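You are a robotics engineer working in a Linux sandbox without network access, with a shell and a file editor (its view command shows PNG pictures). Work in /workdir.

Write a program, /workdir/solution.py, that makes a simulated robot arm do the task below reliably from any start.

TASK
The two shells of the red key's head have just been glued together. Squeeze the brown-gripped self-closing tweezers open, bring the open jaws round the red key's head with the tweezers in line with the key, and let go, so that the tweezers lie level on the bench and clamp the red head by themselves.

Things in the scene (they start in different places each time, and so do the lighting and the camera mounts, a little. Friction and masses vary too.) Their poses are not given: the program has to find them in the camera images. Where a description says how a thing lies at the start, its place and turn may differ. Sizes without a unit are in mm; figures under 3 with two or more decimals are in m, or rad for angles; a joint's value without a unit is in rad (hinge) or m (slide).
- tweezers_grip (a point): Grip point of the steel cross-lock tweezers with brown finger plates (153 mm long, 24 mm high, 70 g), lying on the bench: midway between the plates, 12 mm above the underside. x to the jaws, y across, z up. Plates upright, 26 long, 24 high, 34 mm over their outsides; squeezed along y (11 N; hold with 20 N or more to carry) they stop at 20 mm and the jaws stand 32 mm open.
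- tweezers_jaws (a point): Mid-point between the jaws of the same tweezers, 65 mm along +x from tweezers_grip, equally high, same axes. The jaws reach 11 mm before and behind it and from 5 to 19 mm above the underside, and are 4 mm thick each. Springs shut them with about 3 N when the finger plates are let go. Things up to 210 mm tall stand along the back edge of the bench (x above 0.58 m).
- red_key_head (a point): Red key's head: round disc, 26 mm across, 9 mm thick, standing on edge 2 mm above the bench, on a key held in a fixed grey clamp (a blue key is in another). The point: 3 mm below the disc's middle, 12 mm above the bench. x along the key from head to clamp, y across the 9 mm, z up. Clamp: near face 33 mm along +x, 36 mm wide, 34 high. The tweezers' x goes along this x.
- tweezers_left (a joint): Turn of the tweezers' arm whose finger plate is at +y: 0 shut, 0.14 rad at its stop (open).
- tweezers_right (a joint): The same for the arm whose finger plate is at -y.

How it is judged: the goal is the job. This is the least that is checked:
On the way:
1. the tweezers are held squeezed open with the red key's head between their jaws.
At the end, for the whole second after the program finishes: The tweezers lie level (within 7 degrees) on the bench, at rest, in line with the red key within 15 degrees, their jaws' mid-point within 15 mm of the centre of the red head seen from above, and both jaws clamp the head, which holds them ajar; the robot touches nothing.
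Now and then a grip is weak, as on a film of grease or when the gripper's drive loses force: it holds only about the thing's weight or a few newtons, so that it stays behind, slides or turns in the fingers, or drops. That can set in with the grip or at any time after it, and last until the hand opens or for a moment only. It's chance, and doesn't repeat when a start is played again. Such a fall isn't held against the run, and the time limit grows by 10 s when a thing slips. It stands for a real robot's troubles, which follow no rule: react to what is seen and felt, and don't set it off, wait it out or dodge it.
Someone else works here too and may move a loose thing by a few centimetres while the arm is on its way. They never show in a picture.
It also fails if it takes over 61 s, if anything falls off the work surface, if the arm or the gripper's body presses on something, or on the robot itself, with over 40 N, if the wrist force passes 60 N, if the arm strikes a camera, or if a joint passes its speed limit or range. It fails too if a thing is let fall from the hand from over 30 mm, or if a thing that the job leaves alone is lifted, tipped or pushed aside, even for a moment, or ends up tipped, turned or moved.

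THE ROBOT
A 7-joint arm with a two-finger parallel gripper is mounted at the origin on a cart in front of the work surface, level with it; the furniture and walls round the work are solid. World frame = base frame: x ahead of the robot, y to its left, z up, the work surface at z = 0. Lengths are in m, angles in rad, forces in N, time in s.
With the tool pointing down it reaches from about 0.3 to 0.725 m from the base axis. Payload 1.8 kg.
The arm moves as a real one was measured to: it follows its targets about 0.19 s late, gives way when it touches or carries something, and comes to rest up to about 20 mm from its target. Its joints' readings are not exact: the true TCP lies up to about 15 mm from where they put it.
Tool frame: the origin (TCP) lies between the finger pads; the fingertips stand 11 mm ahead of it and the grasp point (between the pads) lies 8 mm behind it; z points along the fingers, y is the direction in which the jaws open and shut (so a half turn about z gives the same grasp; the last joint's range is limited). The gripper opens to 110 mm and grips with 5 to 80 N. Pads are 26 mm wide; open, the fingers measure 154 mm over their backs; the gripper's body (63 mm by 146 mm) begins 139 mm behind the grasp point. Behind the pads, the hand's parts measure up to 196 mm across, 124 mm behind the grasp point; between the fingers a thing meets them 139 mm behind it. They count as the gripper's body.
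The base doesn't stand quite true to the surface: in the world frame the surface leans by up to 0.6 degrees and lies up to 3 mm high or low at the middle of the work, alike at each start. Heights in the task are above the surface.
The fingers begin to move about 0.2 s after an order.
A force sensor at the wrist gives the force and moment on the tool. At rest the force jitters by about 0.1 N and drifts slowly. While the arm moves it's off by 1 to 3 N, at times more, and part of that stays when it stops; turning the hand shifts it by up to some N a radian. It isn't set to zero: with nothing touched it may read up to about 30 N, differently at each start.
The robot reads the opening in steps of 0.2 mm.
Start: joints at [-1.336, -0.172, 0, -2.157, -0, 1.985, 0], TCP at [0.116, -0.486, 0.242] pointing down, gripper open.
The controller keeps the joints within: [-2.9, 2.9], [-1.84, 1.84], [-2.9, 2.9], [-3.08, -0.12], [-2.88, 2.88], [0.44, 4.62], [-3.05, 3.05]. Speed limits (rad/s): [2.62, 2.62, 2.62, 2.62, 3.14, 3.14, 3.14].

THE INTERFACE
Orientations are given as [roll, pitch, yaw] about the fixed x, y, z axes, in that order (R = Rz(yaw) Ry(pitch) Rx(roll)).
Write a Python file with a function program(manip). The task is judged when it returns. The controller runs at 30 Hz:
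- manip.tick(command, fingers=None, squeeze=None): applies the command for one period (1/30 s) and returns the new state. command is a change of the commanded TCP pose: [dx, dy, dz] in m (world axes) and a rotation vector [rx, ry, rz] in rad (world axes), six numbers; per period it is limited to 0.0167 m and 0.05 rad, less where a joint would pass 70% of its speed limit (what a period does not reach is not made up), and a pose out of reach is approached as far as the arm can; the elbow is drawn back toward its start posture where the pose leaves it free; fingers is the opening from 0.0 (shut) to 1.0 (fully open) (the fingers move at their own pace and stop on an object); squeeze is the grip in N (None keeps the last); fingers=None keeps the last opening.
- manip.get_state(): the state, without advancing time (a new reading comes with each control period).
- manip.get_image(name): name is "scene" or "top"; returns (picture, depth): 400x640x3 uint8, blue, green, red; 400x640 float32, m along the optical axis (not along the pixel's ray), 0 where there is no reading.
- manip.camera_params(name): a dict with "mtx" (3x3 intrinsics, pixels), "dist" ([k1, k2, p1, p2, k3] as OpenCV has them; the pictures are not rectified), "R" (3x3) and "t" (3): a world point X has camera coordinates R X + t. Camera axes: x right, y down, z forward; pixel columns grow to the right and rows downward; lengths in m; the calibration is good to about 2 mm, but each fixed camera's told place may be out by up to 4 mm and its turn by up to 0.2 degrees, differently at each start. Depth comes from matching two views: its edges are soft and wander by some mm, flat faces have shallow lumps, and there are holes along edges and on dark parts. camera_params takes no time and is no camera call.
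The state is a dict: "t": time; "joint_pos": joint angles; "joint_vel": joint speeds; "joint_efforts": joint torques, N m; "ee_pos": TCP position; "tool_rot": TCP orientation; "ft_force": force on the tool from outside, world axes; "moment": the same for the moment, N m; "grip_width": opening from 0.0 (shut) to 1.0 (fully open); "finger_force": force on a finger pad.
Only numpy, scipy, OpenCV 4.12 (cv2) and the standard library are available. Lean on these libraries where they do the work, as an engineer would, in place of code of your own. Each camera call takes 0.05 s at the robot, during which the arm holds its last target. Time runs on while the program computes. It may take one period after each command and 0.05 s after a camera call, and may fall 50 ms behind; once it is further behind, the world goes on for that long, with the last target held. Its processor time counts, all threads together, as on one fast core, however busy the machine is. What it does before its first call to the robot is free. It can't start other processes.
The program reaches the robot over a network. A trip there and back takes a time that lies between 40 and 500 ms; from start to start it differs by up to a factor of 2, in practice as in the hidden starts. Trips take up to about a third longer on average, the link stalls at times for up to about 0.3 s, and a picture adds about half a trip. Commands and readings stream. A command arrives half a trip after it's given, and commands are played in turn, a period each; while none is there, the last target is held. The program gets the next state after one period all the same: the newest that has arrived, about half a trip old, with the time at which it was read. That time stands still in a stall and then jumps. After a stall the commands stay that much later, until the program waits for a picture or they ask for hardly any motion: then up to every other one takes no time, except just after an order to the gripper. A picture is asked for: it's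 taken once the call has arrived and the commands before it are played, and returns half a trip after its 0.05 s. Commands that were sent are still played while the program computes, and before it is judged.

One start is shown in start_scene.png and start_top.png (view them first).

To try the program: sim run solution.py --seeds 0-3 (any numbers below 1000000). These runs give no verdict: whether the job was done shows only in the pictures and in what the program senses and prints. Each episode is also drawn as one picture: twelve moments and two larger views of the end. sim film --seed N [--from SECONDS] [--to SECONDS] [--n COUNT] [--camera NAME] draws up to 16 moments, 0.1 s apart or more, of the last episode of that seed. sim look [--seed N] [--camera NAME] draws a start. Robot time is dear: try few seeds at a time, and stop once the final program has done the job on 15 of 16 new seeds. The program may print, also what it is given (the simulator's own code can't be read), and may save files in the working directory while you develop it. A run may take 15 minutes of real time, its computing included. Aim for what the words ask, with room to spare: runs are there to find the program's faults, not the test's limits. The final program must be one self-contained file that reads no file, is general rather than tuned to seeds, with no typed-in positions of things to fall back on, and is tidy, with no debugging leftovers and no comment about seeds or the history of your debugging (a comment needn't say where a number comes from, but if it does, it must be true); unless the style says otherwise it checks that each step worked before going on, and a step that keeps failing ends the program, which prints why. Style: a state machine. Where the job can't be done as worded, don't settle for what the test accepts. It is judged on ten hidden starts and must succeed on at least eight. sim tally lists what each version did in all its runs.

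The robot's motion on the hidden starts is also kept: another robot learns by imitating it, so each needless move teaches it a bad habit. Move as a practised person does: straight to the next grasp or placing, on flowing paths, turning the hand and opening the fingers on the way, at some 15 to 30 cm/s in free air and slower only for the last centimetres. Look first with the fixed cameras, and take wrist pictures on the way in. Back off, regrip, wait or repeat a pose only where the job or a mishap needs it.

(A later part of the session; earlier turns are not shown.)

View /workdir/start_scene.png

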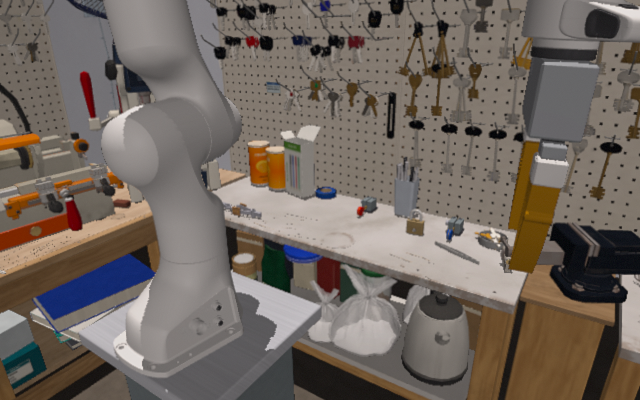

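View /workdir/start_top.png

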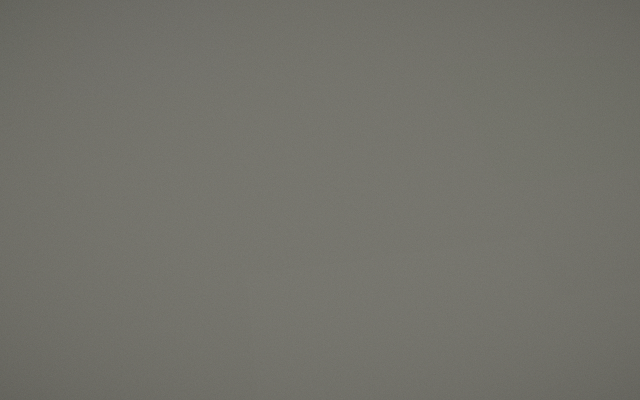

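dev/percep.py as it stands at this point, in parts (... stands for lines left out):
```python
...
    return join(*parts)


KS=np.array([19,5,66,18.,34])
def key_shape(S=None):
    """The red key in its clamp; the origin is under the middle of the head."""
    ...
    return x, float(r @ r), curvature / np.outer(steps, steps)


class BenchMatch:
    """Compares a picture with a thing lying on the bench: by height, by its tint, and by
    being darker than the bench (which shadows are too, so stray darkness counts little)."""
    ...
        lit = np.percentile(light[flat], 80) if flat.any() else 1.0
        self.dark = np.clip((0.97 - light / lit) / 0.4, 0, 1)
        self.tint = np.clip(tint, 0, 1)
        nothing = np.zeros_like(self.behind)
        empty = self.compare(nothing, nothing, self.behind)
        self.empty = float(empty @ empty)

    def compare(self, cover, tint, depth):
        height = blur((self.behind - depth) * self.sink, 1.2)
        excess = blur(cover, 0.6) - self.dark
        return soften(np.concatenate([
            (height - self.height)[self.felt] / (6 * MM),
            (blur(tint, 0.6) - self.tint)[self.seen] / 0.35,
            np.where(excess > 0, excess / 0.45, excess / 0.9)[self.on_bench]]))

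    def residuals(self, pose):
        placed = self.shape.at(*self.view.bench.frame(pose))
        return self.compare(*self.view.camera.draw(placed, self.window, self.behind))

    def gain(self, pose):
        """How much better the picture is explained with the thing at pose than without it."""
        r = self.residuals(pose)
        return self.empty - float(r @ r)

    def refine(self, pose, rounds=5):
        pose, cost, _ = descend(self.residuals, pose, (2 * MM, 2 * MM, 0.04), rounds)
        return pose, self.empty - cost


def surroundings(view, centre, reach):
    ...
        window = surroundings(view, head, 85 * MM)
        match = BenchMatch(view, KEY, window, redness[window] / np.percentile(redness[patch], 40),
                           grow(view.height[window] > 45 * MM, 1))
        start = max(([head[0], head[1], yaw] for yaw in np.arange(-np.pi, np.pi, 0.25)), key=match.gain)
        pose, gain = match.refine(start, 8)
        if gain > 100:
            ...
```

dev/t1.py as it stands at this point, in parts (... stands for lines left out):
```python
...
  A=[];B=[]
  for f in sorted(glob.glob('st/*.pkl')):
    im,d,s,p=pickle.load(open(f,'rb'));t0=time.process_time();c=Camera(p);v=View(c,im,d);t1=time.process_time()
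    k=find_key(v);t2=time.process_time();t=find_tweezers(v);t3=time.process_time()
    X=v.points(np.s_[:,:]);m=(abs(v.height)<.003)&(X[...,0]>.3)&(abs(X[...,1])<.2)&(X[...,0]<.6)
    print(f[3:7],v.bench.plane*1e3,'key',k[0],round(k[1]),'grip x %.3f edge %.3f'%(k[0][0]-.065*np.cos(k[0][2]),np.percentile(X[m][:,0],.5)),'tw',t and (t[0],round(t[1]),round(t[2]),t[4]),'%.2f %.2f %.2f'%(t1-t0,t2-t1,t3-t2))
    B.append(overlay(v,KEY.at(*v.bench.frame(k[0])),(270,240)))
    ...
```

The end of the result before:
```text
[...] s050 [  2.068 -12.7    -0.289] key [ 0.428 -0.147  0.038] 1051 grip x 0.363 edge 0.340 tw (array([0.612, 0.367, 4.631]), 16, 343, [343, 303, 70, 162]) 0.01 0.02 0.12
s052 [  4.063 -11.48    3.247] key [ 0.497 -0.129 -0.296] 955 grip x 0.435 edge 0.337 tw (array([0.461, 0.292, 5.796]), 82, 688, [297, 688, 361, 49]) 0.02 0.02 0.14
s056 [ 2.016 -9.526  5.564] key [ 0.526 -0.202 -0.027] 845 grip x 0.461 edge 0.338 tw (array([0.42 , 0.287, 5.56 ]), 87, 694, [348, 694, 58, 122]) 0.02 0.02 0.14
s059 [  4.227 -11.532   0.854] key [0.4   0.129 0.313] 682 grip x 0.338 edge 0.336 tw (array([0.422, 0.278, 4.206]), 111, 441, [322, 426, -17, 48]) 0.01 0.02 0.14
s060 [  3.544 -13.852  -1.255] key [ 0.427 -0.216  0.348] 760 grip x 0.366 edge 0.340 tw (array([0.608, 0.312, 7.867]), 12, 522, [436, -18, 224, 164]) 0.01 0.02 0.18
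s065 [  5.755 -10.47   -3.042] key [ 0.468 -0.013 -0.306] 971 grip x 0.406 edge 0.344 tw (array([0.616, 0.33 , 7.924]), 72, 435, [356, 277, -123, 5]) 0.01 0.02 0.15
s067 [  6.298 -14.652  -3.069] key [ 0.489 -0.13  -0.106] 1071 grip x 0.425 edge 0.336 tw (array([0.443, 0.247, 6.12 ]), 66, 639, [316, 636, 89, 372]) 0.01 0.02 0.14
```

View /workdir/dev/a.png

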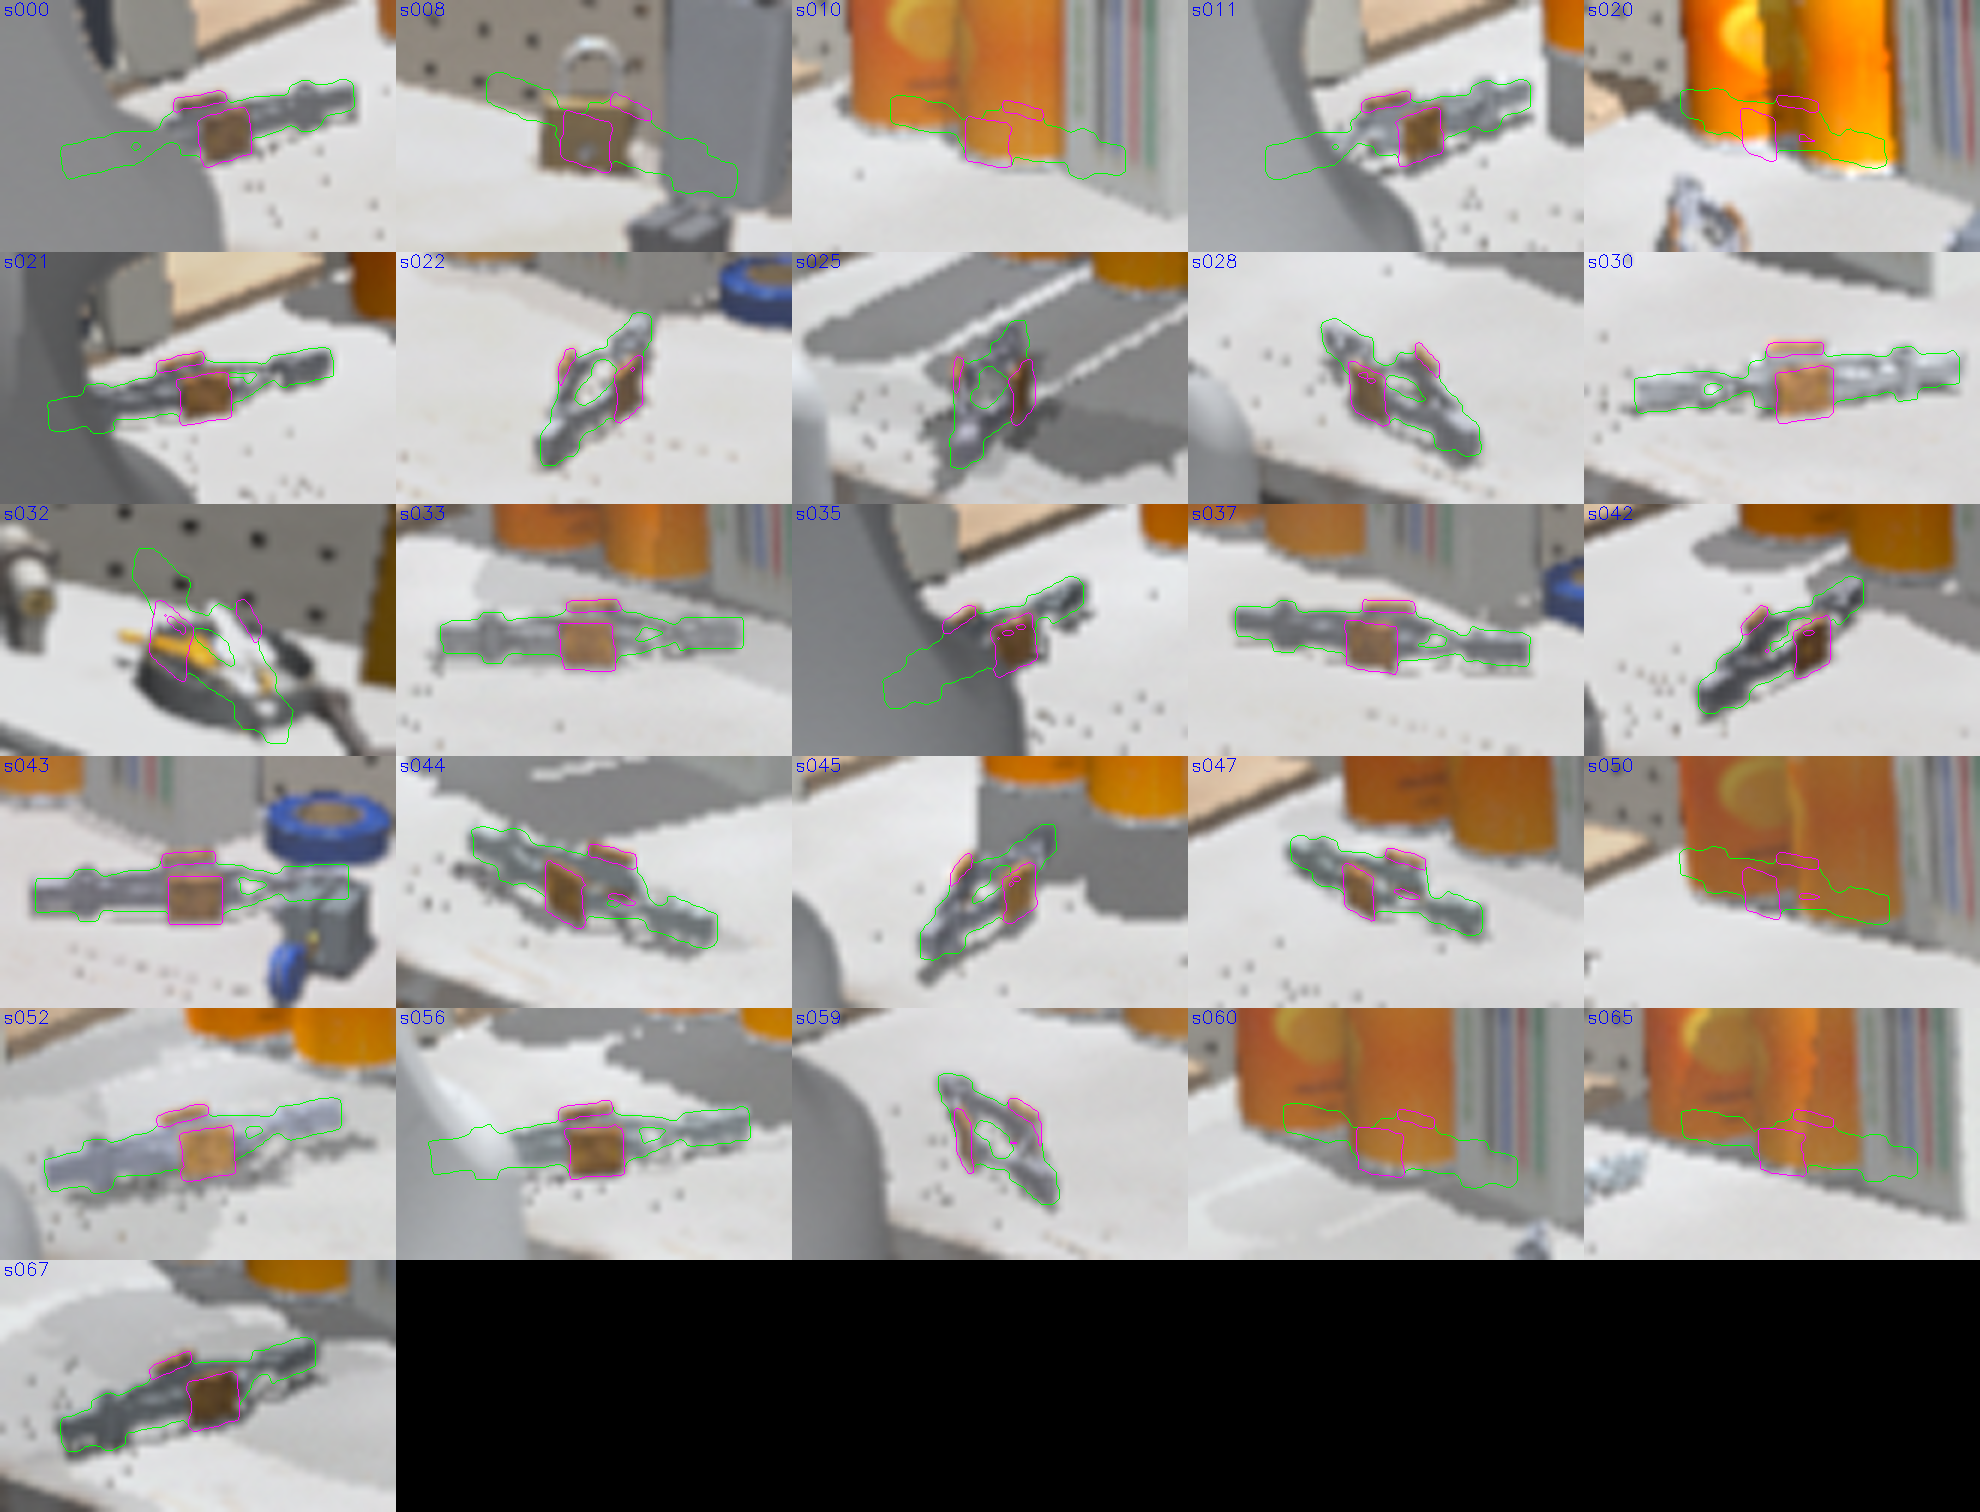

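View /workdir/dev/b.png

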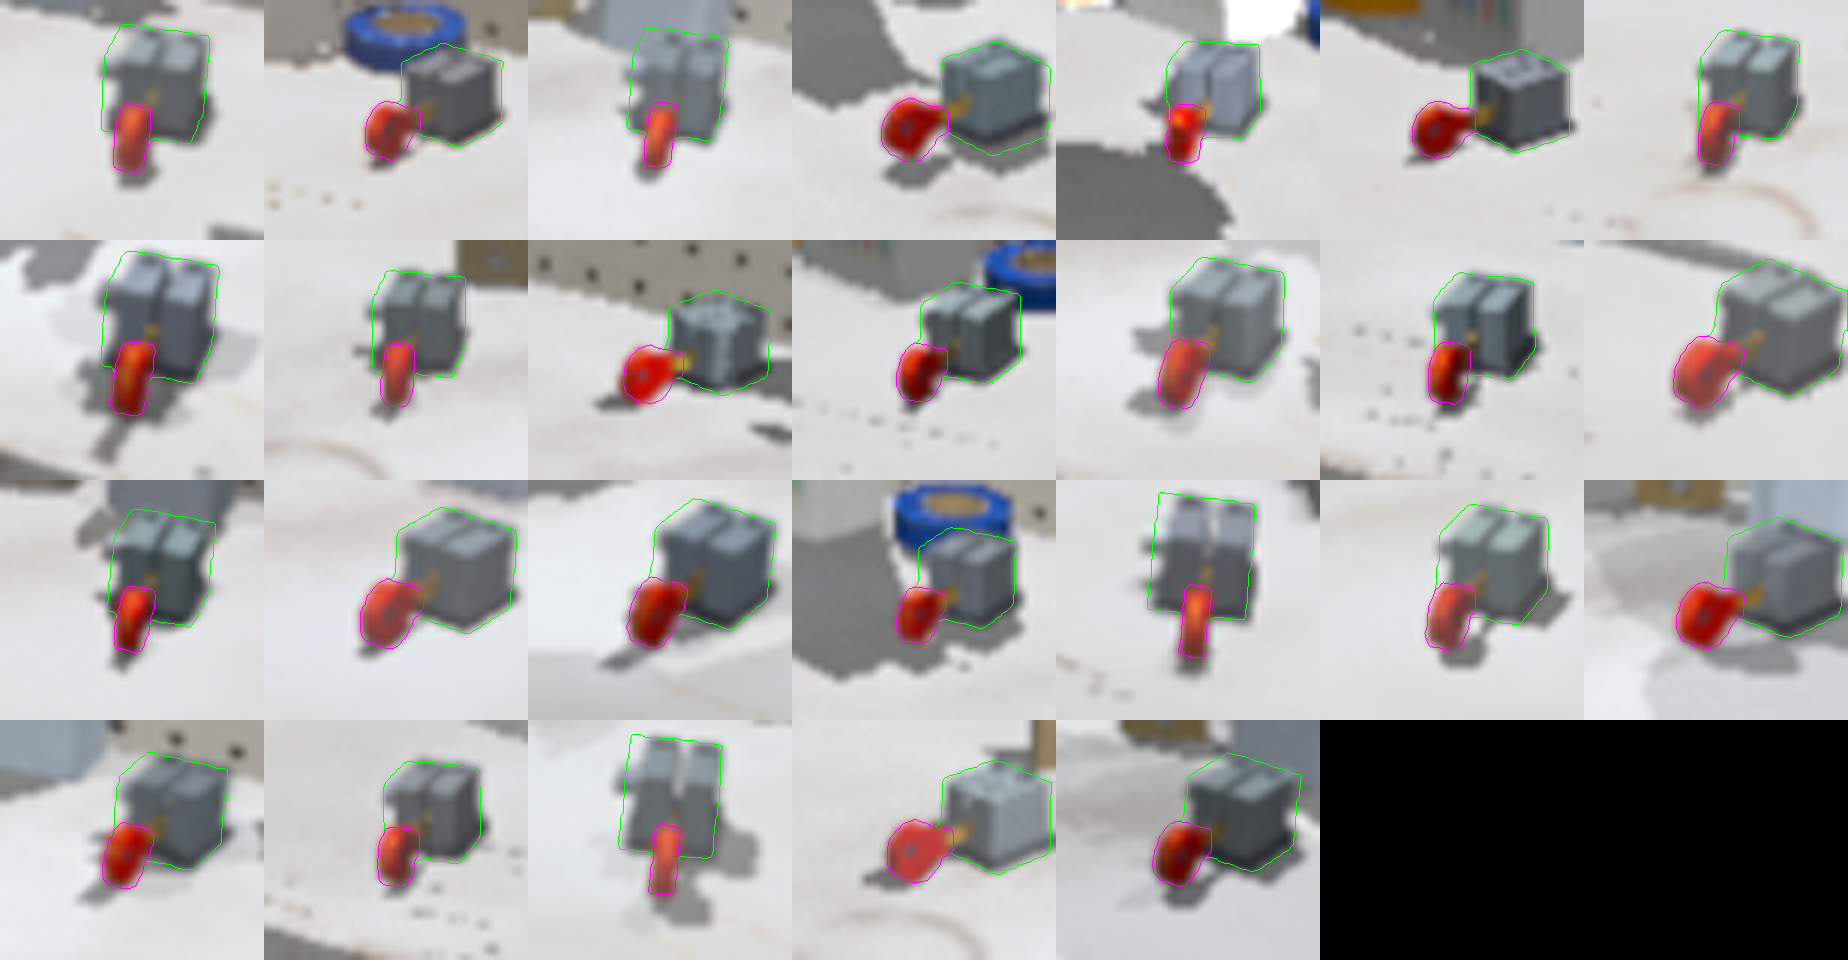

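```bash
cd /workdir/dev; python3 - <<'E'
s=open('percep.py').read()
s=s.replace('''class BenchMatch:''','''class Relief:
    """Heights of the things that stand on the bench, from above."""
    CELL, CORNER, SIZE = 5 * MM, np.array([0.25, -0.7]), (110, 280)

    def __init__(self, view):
        depth = np.nan_to_num(view.depth)
        crisp = cv2.morphologyEx(depth, cv2.MORPH_GRADIENT, np.ones((3, 3), np.uint8)) < 45 * MM
        raised = crisp & (depth > 0) & (view.height > 28 * MM) & (view.height < 0.25)
        self.heights = np.zeros(self.SIZE, np.float32)
        np.maximum.at(self.heights, self.cells(view.points(raised)), view.height[raised])
        self.heights[[0, -1]] = self.heights[:, [0, -1]] = 0
        low = (view.height > -8 * MM) & (view.height < 40 * MM)
        self.feet = np.zeros_like(low)      # the pixels that show their lowest parts
        self.feet[low] = grow(self.heights > 31 * MM, 2)[self.cells(view.points(low))]

    def cells(self, points):
        cells = np.clip((points[..., :2] - self.CORNER) / self.CELL, 0, np.subtract(self.SIZE, 1)).astype(int)
        return cells[..., 0], cells[..., 1]


class BenchMatch:''')
s=s.replace('''        nothing = np.zeros_like(self.behind)
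        empty = self.compare(nothing, nothing, self.behind)
        self.empty = float(empty @ empty)

    def compare(self, cover, tint, depth):
        height = blur((self.behind - depth) * self.sink, 1.2)
        excess = blur(cover, 0.6) - self.dark
        return soften(np.concatenate([
            (height - self.height)[self.felt] / (6 * MM),
            (blur(tint, 0.6) - self.tint)[self.seen] / 0.35,
            np.where(excess > 0, excess / 0.45, excess / 0.9)[self.on_bench]]))

    def residuals(self, pose):
        placed = self.shape.at(*self.view.bench.frame(pose))
        return self.compare(*self.view.camera.draw(placed, self.window, self.behind))

    def gain(self, pose):
        """How much better the picture is explained with the thing at pose than without it."""
        r = self.residuals(pose)
        return self.empty - float(r @ r)

    def refine(self, pose, rounds=5):
        pose, cost, _ = descend(self.residuals, pose, (2 * MM, 2 * MM, 0.04), rounds)
        return pose, self.empty - cost
''','''
    def expect(self, pose):
        placed = self.shape.at(*self.view.bench.frame(pose))
        cover, tint, depth = self.view.camera.draw(placed, self.window, self.behind)
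        return blur(cover, 0.6), blur(tint, 0.6), blur((self.behind - depth) * self.sink, 1.2)

    def residuals(self, pose):
        cover, tint, height = self.expect(pose)
        excess = cover - self.dark
        return soften(np.concatenate([
            (height - self.height)[self.felt] / (6 * MM),
            (tint - self.tint)[self.seen] / 0.35,
            np.where(excess > 0, excess / 0.45, excess / 0.9)[self.on_bench]]))

    def cost(self, pose):
        return float(np.square(self.residuals(pose)).sum())

    def refine(self, pose, rounds=5):
        return descend(self.residuals, pose, (2 * MM, 2 * MM, 0.04), rounds)[:2]

    def likeness(self, pose):
        """0 to 1: how well heights and tint agree in and round the thing; less if little of it shows."""
        cover, tint, height = self.expect(pose)
        near = grow(cover > 0.2, 3)

        def agreement(a, b, where):
            return max(2 * a[where] @ b[where] / (a[where] @ a[where] + b[where] @ b[where] + 1e-9), 0)

        shown = min(cover[self.seen].sum() / (0.3 * cover.sum() + 1e-9), 1)
        return shown * agreement(height, self.height, near & self.felt) * agreement(tint, self.tint, near & self.seen)
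''')
i=s.index('        start = max(([head')
s=s[:i]+'''        start = min(([head[0], head[1], yaw] for yaw in np.arange(-np.pi, np.pi, 0.25)), key=match.cost)
        pose = match.refine(start, 8)[0]
        if match.likeness(pose) > 0.6:
            return pose
    return None


def tweezers_match(view, centre, shape, hidden):
    window = surroundings(view, centre, 100 * MM)
    hidden = hidden[window] | grow(view.height[window] > 31 * MM, 2)
    brown = view.red[window] - view.blue[window]
    close = np.linalg.norm(view.points(window)[..., :2] - centre[:2], axis=-1) < 45 * MM
    plates = brown[close & ~hidden & (brown > 0.08)]
    return BenchMatch(view, shape, window, brown / (np.percentile(plates, 60) if len(plates) else 0.3), hidden)


def find_tweezers(view, hidden, near=None):
    """The tweezers' pose (x, y, yaw) and by how much it beats the reversed one, or None."""
    brown = view.red - view.blue
    mask = (brown > 0.08) & (brown > 0.15 * view.red) & (abs(view.green - view.blue - 0.42 * brown) < 0.22 * brown)
    places = []
    for patch in sorted(view.blobs(mask & ~hidden & ~grow(view.height > 31 * MM, 1), 2), key=lambda p: -len(p[0])):
        place = np.median(view.points(patch), axis=0)
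        if all(np.linalg.norm(place - p) > 60 * MM for p in places):
            places.append(place)
    if near is not None:
        places.sort(key=lambda p: np.linalg.norm(p[:2] - near[:2]))
    found = []
    for place in places[:6]:
        match = tweezers_match(view, place, SHUT, hidden)
        # The patch is one of the plates, so the grip point lies to its side.
        starts = [np.r_[(place + 16 * MM * heading(yaw + np.pi / 2))[:2], yaw] for yaw in np.arange(32) * np.pi / 16]
        starts.sort(key=match.cost)
        pose = min((match.refine(start, 3) for start in starts[:3]), key=lambda fit: fit[1])[0]
        found.append((match.likeness(pose), pose, match))
        if found[-1][0] > 0.95:
            break
    if not found or max(f[0] for f in found) < 0.3:
        return None
    _, pose, match = max(found, key=lambda f: f[0])
    fits = sorted((match.refine(pose + [0, 0, half]) for half in (0, np.pi)), key=lambda fit: fit[1])
    return fits[0][0], fits[1][1] - fits[0][1], [round(float(f[0]),2) for f in found]


class HandMatch:
    """Compares a picture with the hand: by the fingers' orange and by the depth of its faces."""

    def __init__(self, view, shape, rot, pos):
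        self.camera, self.shape, self.rot, self.pos = view.camera, shape, rot, pos
        self.window = window = view.camera.window(shape.at(rot, pos), 10)
        self.depth = view.depth[window]
        self.behind = np.full(self.depth.shape, 3, np.float32)
        cover, fingers, depth = self.draw(np.zeros(6))
        inside = cover > 0.99
        self.free = ~grow(self.depth < depth[inside].min() - 60 * MM, 3)
        beyond = self.depth > depth[inside].max() + 40 * MM
        orange = view.red[window] - view.blue[window]
        own = grow(fingers > 0.5, 3) & self.free & ~beyond & (orange > 0.15)
        self.shown = own.sum() / fingers.sum()
        level = np.median(orange[own]) if own.any() else 1.0
        self.orange = np.clip(orange / (0.9 * level), 0, 1)
        # Orange things further back would blur the fingers' outline.
        far_orange = beyond & (self.orange > 0.5) & ~grow(np.isfinite(self.depth) & ~beyond, 1)
        self.seen = self.free & ~grow(far_orange, 3)

    def draw(self, error):
        return self.camera.draw(self.shape.at(turn(error[3:]) @ self.rot, self.pos + error[:3]), self.window, self.behind)

    def focus(self, error, sigma):
        """Choose the pixels to compare, for an error that is right to within about sigma pixels."""
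        cover, fingers, depth = self.draw(error)
        self.sigma = sigma
        self.outline = self.seen & grow(fingers > 0.5, int(2 * sigma) + 1)
        self.target = blur(self.orange * self.seen, sigma)[self.outline]
        steps = cv2.morphologyEx(depth, cv2.MORPH_GRADIENT, np.ones((3, 3), np.uint8)) > 15 * MM
        self.faces = self.free & (cover > 0.99) & ~grow(steps, 2) & (abs(depth - self.depth) < 30 * MM)

    def residuals(self, error):
        _, fingers, depth = self.draw(error)
        outline = blur(np.minimum(blur(fingers, 0.6) / 0.9, 1) * self.seen, self.sigma)[self.outline] - self.target
        # Neighbouring pixels err alike, so each counts for little.
        return np.concatenate([0.35 * soften(outline / 0.25), 0.12 * soften((depth - self.depth)[self.faces] / (5 * MM))])

    def fit(self, mean, spread):
        """The hand's error (shift, turn) from a prior mean and covariance, and its new covariance."""
        weight = np.linalg.cholesky(np.linalg.inv(spread)).T
        error = mean
        for sigma, step, rounds in ((3, 3, 3), (0.6, 1, 4)):
            self.focus(error, sigma)
            error, _, curvature = descend(lambda e: np.r_[self.residuals(e), weight @ (e - mean)], error,
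                                          step * np.repeat([MM, 0.01], 3), rounds)
        return error, np.linalg.inv(curvature)
'''
s=s.replace("KS=np.array([19,5,66,18.,34])","KS=np.array([18,4.5,63,15.5,33])")
open('percep.py','w').write(s)
s=open('t1.py').read()
s=s.replace("t=find_tweezers(v)","t=find_tweezers(v,Relief(v).feet)")
i=s.index("    X=v.points");j=s.index("    B.append")
s=s[:i]+'''    R=Rotation.from_euler('xyz',s['tool_rot']).as_matrix();sh=hand_shape(s['grip_width']*.11);h=HandMatch(v,sh,R,s['ee_pos']);e,P=h.fit(np.zeros(6),np.diag(np.repeat([.008,.02],3)**2));t4=time.process_time()
    print(f[3:7],k,t and (t[0],round(t[1]),t[2]),'%.2f %.2f %.2f %.2f'%(t1-t0,t2-t1,t3-t2,t4-t3),(e*1e3).round(1));k=[k]
'''+s[j:]
open('t1.py','w').write(s)
E
cat > t2.py <<'E'
from t1 import *
import percep
D=[]
for f,ids in(('e1.pkl',(0,2,3,4,5,6,7,8,10,11,12,13)),('e2.pkl',(1,2,3,4,5,6,7,9,13,14))):
    log,pics,p=pickle.load(open(f,'rb'));c=Camera(p);b=View(c,*pics[0][:2]).bench
    for i in ids:
        im,d,s,n=pics[i];D.append((f[:2]+'_%d'%i,View(c,im,d,b),s))
S=percep.HS.copy();P0=np.diag(np.repeat([.008,.02],3)**2)
for it in range(4):
    M=[]
    for n,v,s in D:
        R=Rotation.from_euler('xyz',s['tool_rot']).as_matrix();h=HandMatch(v,hand_shape(s['grip_width']*.11,S),R,s['ee_pos']);e,P=h.fit(np.zeros(6),P0);M.append((h,e,s,P))
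    def res(S):
        r=[]
        for h,e,s,P in M: h.shape=hand_shape(s['grip_width']*.11,S);r.append(h.residuals(e))
        return np.concatenate(r+[(S-percep.HS)/2])
    if it<3:S=descend(res,S,np.full(len(S),.7),3)[0];print(S.round(1))
T=[]
for (n,v,s),(h,e,s,P) in zip(D,M):
    a=np.arctan2(*s['ee_pos'][1::-1]);Z=turn(-a*UP)
    print(n,s['ee_pos'],(e*1e3).round(1),(np.diag(P)**.5*1e3).round(1),'arm',(Z@e[:3]*1e3).round(1),(Z@e[3:]*1e3).round(0),'%.2f'%h.shown)
    if n in('e1_3','e1_6','e1_10','e2_1','e2_2','e2_6'):T.append(overlay(v,h.shape.at(turn(e[3:])@h.rot,h.pos+e[:3]),(600,900),5))
sheet(T,3,'b.png');pickle.dump([(n,s,e,P) for (n,v,s),(h,e,s,P) in zip(D,M)],open('he.pkl','wb'))
E
export OMP_NUM_THREADS=1 OPENBLAS_NUM_THREADS=1; python3 t1.py; python3 t2.py
```

View /workdir/dev/a.png

View /workdir/dev/b.png

```text
s000 [ 0.481 -0.22   0.129] (array([0.432, 0.378, 9.012]), 29, [0.89, 0.3, 0.0, 0.4, 0.01]) 0.03 0.02 0.24 0.10 [ -4.    6.   -1.   28.9  12.  -29.3]
s008 [ 0.523  0.079 -0.141] (array([0.419, 0.308, 7.29 ]), 88, [0.23, 0.67, 0.04, 0.03]) 0.02 0.03 0.22 0.12 [  3.1   9.9  -0.3  22.1  -4.4 -22.5]
s010 [ 0.511 -0.17   0.217] (array([ 0.578, -0.342,  6.878]), 38, [0.32, 0.13, 0.1]) 0.02 0.03 0.15 0.12 [ -2.5   9.7   0.   24.3   7.9 -31.6]
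s011 [ 0.45   0.034 -0.341] (array([0.45 , 0.385, 9.188]), 25, [0.86, 0.24, 0.08, 0.05]) 0.02 0.02 0.20 0.12 [ -1.1   8.6  -4.4  18.5   8.9 -25.9]
s020 [0.455 0.125 0.294] (array([0.459, 0.285, 4.005]), 46, [0.39, 0.75, 0.19]) 0.02 0.02 0.14 0.09 [ -3.3   6.1   0.6  25.9  -0.1 -30.6]
s021 [ 0.484  0.171 -0.309] (array([0.456, 0.4  , 5.877]), 47, [0.89, 0.08, 0.17, 0.23]) 0.02 0.02 0.20 0.13 [ -0.    9.3   1.9  34.7  11.7 -27.5]
s022 [ 0.446 -0.013  0.196] (array([0.478, 0.145, 0.308]), 102, [0.25, 0.84, 0.14, 0.17, 0.09]) 0.02 0.02 0.25 0.14 [ -2.9   8.6  -5.8  20.2  12.3 -26.2]
s025 [ 0.388 -0.231  0.148] (array([0.431, 0.261, 0.542]), 50, [0.86, 0.07, 0.23, 0.0]) 0.02 0.02 0.23 0.11 [ -4.3   5.   -5.5  23.3  10.6 -32.1]
s028 [ 0.485 -0.044  0.251] (array([0.409, 0.245, 7.419]), 85, [0.79, 0.38]) 0.02 0.02 0.10 0.10 [ -1.1  10.4  -5.7  26.4  15.2 -27. ]
s030 [ 0.569 -0.008 -0.276] (array([0.449, 0.173, 8.654]), 94, [0.85, 0.19, 0.06, 0.14, 0.04]) 0.02 0.02 0.23 0.11 [  1.1  11.5  -3.   32.4  11.3 -27.9]
s032 [0.489 0.117 0.052] (array([0.506, 0.401, 4.026]), 40, [0.35, 0.24, 0.13]) 0.02 0.02 0.14 0.10 [ -1.3  10.5  -3.4  28.9   9.4 -29. ]
s033 [ 0.418 -0.176  0.009] (array([0.507, 0.27 , 5.284]), 100, [0.93, 0.06, 0.18, 0.1]) 0.02 0.02 0.17 0.11 [ -0.2   5.2  -2.2  25.    5.4 -29.4]
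s035 [0.415 0.078 0.222] (array([0.427, 0.365, 0.111]), 13, [0.9, 0.41, 0.29, 0.04, 0.01]) 0.02 0.02 0.21 0.12 [ -1.3   4.7  -1.5  20.5   8.8 -30.6]
s037 [ 0.459 -0.302 -0.287] (array([0.523, 0.199, 5.118]), 68, [0.88, 0.21, 0.07, 0.12]) 0.01 0.02 0.21 0.11 [  2.2  11.2  -5.   30.   14.8 -26.3]
s042 [ 0.495 -0.164  0.133] (array([0.471, 0.274, 0.207]), 78, [0.87, 0.33, 0.1]) 0.02 0.02 0.15 0.11 [  1.6   8.7  -2.7  19.4   7.6 -22.9]
s043 [ 0.463 -0.148 -0.138] (array([0.533, 0.154, 5.485]), 28, [0.85, 0.19, 0.03, 0.18]) 0.02 0.02 0.21 0.12 [  0.8  10.1  -1.1  26.5   9.8 -27.6]
s044 [ 0.453 -0.199 -0.108] (array([0.435, 0.186, 4.599]), 133, [0.91, 0.26, 0.25, 0.09]) 0.02 0.02 0.22 0.11 [  1.7   8.2  -0.8  29.2   5.4 -26.8]
s045 [0.512 0.088 0.071] (array([0.459, 0.296, 0.315]), 48, [0.86, 0.33, 0.14, 0.3]) 0.02 0.02 0.20 0.13 [ -1.5  13.9  -2.2  31.6  13.2 -24.9]
s047 [ 0.45  -0.294  0.224] (array([0.519, 0.326, 4.511]), 131, [0.91, 0.42, 0.4, 0.01, 0.04]) 0.01 0.03 0.24 0.10 [ -0.9  10.3  -1.7  33.3  11.4 -25. ]
s050 [ 0.431 -0.146  0.022] (array([0.433, 0.387, 0.443]), 32, [0.19, 0.8, 0.21, 0.0]) 0.02 0.02 0.21 0.11 [  0.4  12.1  -3.   25.3   5.  -23.8]
s052 [ 0.497 -0.129 -0.327] (array([0.462, 0.292, 5.819]), 85, [0.92, 0.38, 0.0, 0.11, 0.47]) 0.02 0.02 0.25 0.13 [ -3.    9.5  -2.2  20.4   5.4 -30.2]
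s056 [ 0.526 -0.202 -0.053] (array([0.42 , 0.287, 5.573]), 89, [0.94, 0.39, 0.18, 0.18]) 0.02 0.02 0.21 0.11 [  0.4   8.4  -1.   25.9   8.9 -30.7]
s059 [0.401 0.129 0.258] (array([0.421, 0.277, 4.209]), 108, [0.32, 0.9, 0.02]) 0.02 0.02 0.14 0.11 [ -2.6   7.7  -3.5  22.7  12.1 -30.3]
s060 [ 0.43  -0.215  0.323] (array([0.482, 0.139, 0.548]), 54, [0.15, 0.78, 0.23, 0.0]) 0.02 0.02 0.22 0.14 [  0.5   8.3  -5.   18.9   8.3 -23.4]
s065 [ 0.468 -0.013 -0.318] (array([0.47 , 0.388, 6.215]), 54, [0.83, 0.07, 0.01]) 0.02 0.02 0.15 0.13 [  2.4  11.2  -3.6  25.3  12.  -24.9]
s067 [ 0.488 -0.131 -0.142] (array([0.444, 0.248, 6.132]), 63, [0.83, 0.33, 0.15, 0.02]) 0.02 0.02 0.17 0.12 [ -1.5   9.4  -5.7  25.    7.2 -25.7]
[   2.3   17.6   32.3   39.4 -102.4   12.4   12.4   24.3   72.9 -145.  -214.1   14.3   13.2   42.9 -128. ]
[   3.3   18.6   32.7   39.9 -102.7   12.5   12.3   24.6   72.9 -143.7 -214.2   14.4   13.1   43.2 -128. ]
[   4.2   19.3   33.    40.1 -102.8   12.5   12.2   24.8   73.  -142.8 -214.2   14.7   13.2   43.2 -128. ]
e1_0 [ 0.116 -0.486  0.241] [  6.1   8.3  -3.7  34.6 -12.7 -30. ] [0.5 0.1 0.3 1.6 3.3 1.5] arm [-6.7  7.8 -3.7] [ 20.  31. -30.] 0.85
e1_2 [ 0.2   -0.407  0.247] [  2.    8.3  -4.4  28.6   7.7 -31.5] [1.  0.2 0.6 4.2 6.9 2.7] arm [-6.6  5.4 -4.4] [  6.  29. -31.] 0.84
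e1_3 [ 0.206 -0.404  0.248] [  3.9   9.1  -3.1  34.2  -2.2 -25.7] [0.6 0.2 0.3 2.  4.3 3.2] arm [-6.3  7.6 -3.1] [ 17.  29. -26.] 0.95
e1_4 [ 0.206 -0.404  0.247] [  5.    8.7  -2.9  29.7  -8.9 -39. ] [0.8 0.2 0.3 2.1 5.2 6.1] arm [-5.5  8.4 -2.9] [ 21.  22. -39.] 0.91
e1_5 [ 0.206 -0.403  0.247] [  3.4   8.7  -2.5  28.   -2.4 -32.9] [0.7 0.2 0.3 2.6 4.5 5.4] arm [-6.2  7.  -2.5] [ 15.  24. -33.] 0.99
e1_6 [ 0.413 -0.097  0.149] [ -2.1   7.6  -1.8  25.1   4.5 -10. ] [0.9 0.4 0.5 4.6 6.6 9.3] arm [-3.8  6.9 -1.8] [ 23.  10. -10.] 0.99
e1_7 [0.436 0.295 0.098] [-2.7 -1.1 -2.4  1.5 -1.8 -1.2] [ 4.   3.8  3.  17.3 18.  19.1] arm [-2.9  0.6 -2.4] [ 0. -2. -1.] 0.02
e1_8 [0.438 0.293 0.061] [ -4.7   2.4  -6.2  -1.1   4.2 -10.5] [ 3.   2.8  2.  19.4 17.8 17.4] arm [-2.6  4.6 -6.2] [  1.   4. -10.] 0.10
e1_10 [ 0.399 -0.     0.057] [ -4.6   5.3  -1.2  22.1   8.1 -18.9] [0.9 0.5 0.6 4.9 6.8 6.7] arm [-4.6  5.3 -1.2] [ 22.   8. -19.] 1.02
e1_11 [ 0.396 -0.001  0.036] [ -5.    4.8  -1.1  20.5   9.9 -27.8] [0.9 0.5 0.6 5.8 6.5 9.4] arm [-5.   4.8 -1.1] [ 20.  10. -28.] 1.06
e1_12 [ 0.397 -0.001  0.019] [ -6.4   3.3  -0.8  14.6  14.3 -25.4] [0.8 0.6 0.6 5.7 6.9 8.3] arm [-6.4  3.3 -0.8] [ 15.  14. -25.] 1.07
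e1_13 [ 0.404 -0.001  0.056] [ -5.6   4.1  -1.3  17.6  12.6 -24.3] [0.7 0.5 0.6 5.8 6.  9.1] arm [-5.6  4.1 -1.3] [ 18.  13. -24.] 1.06
e2_1 [0.456 0.12  0.102] [ -2.6   2.4  -1.4  12.1   3.4 -28.5] [0.9 0.7 0.7 6.5 7.8 9.8] arm [-1.9  3.  -1.4] [ 13.   0. -29.] 1.08
e2_2 [0.463 0.233 0.059] [-3.9  1.6 -2.6 19.8  9.7 -6.7] [ 1.8  1.4  1.2  9.7 14.1 16.1] arm [-2.8  3.2 -2.6] [22. -0. -7.] 0.68
e2_3 [0.47  0.236 0.02 ] [ -4.9   0.7  -2.6  13.8   5.4 -18.9] [ 1.2  0.9  1.1  8.9 12.1 13.8] arm [-4.1  2.8 -2.6] [ 15.  -1. -19.] 0.83
e2_4 [0.471 0.235 0.021] [ -5.4  -0.2  -0.8   9.3   5.7 -14.1] [ 1.2  1.   1.1  9.8 13.  15.9] arm [-5.   2.2 -0.8] [ 11.   1. -14.] 0.98
e2_5 [0.476 0.235 0.064] [-4.2  2.3 -1.8 25.4  4.3 -5.4] [ 1.4  1.2  1.1 11.5 15.6 17. ] arm [-2.8  3.9 -1.8] [25. -7. -5.] 0.82
e2_6 [ 0.419 -0.049  0.065] [-3.7  6.3 -1.2 24.6  2.3 -2.9] [0.9 0.5 0.5 5.6 7.2 9.8] arm [-4.4  5.9 -1.2] [24.  5. -3.] 1.01
e2_7 [-0.141 -0.403  0.298] [  7.8   1.8  -3.6   2.4  -7.4 -40.6] [0.2 0.1 0.2 1.3 2.  2.7] arm [-4.3  6.7 -3.6] [  6.   5. -41.] 0.99
e2_9 [-0.14  -0.4    0.296] [ 10.    4.3  -3.1  23.6 -18.  -14.3] [0.2 0.1 0.1 1.  1.6 3.2] arm [-7.4  8.  -3.1] [  9.  28. -14.] 0.98
e2_13 [-0.141 -0.398  0.296] [  9.5   2.6  -2.4  10.4 -22.  -28.1] [0.2 0.1 0.1 0.9 1.7 1.8] arm [-5.6  8.1 -2.4] [ 17.  17. -28.] 0.97
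e2_14 [-0.142 -0.398  0.295] [  9.4   3.1  -3.1  17.2 -18.  -20.9] [0.2 0.1 0.1 1.  1.9 3.3] arm [-6.   7.8 -3.1] [ 11.  22. -21.] 0.99
```

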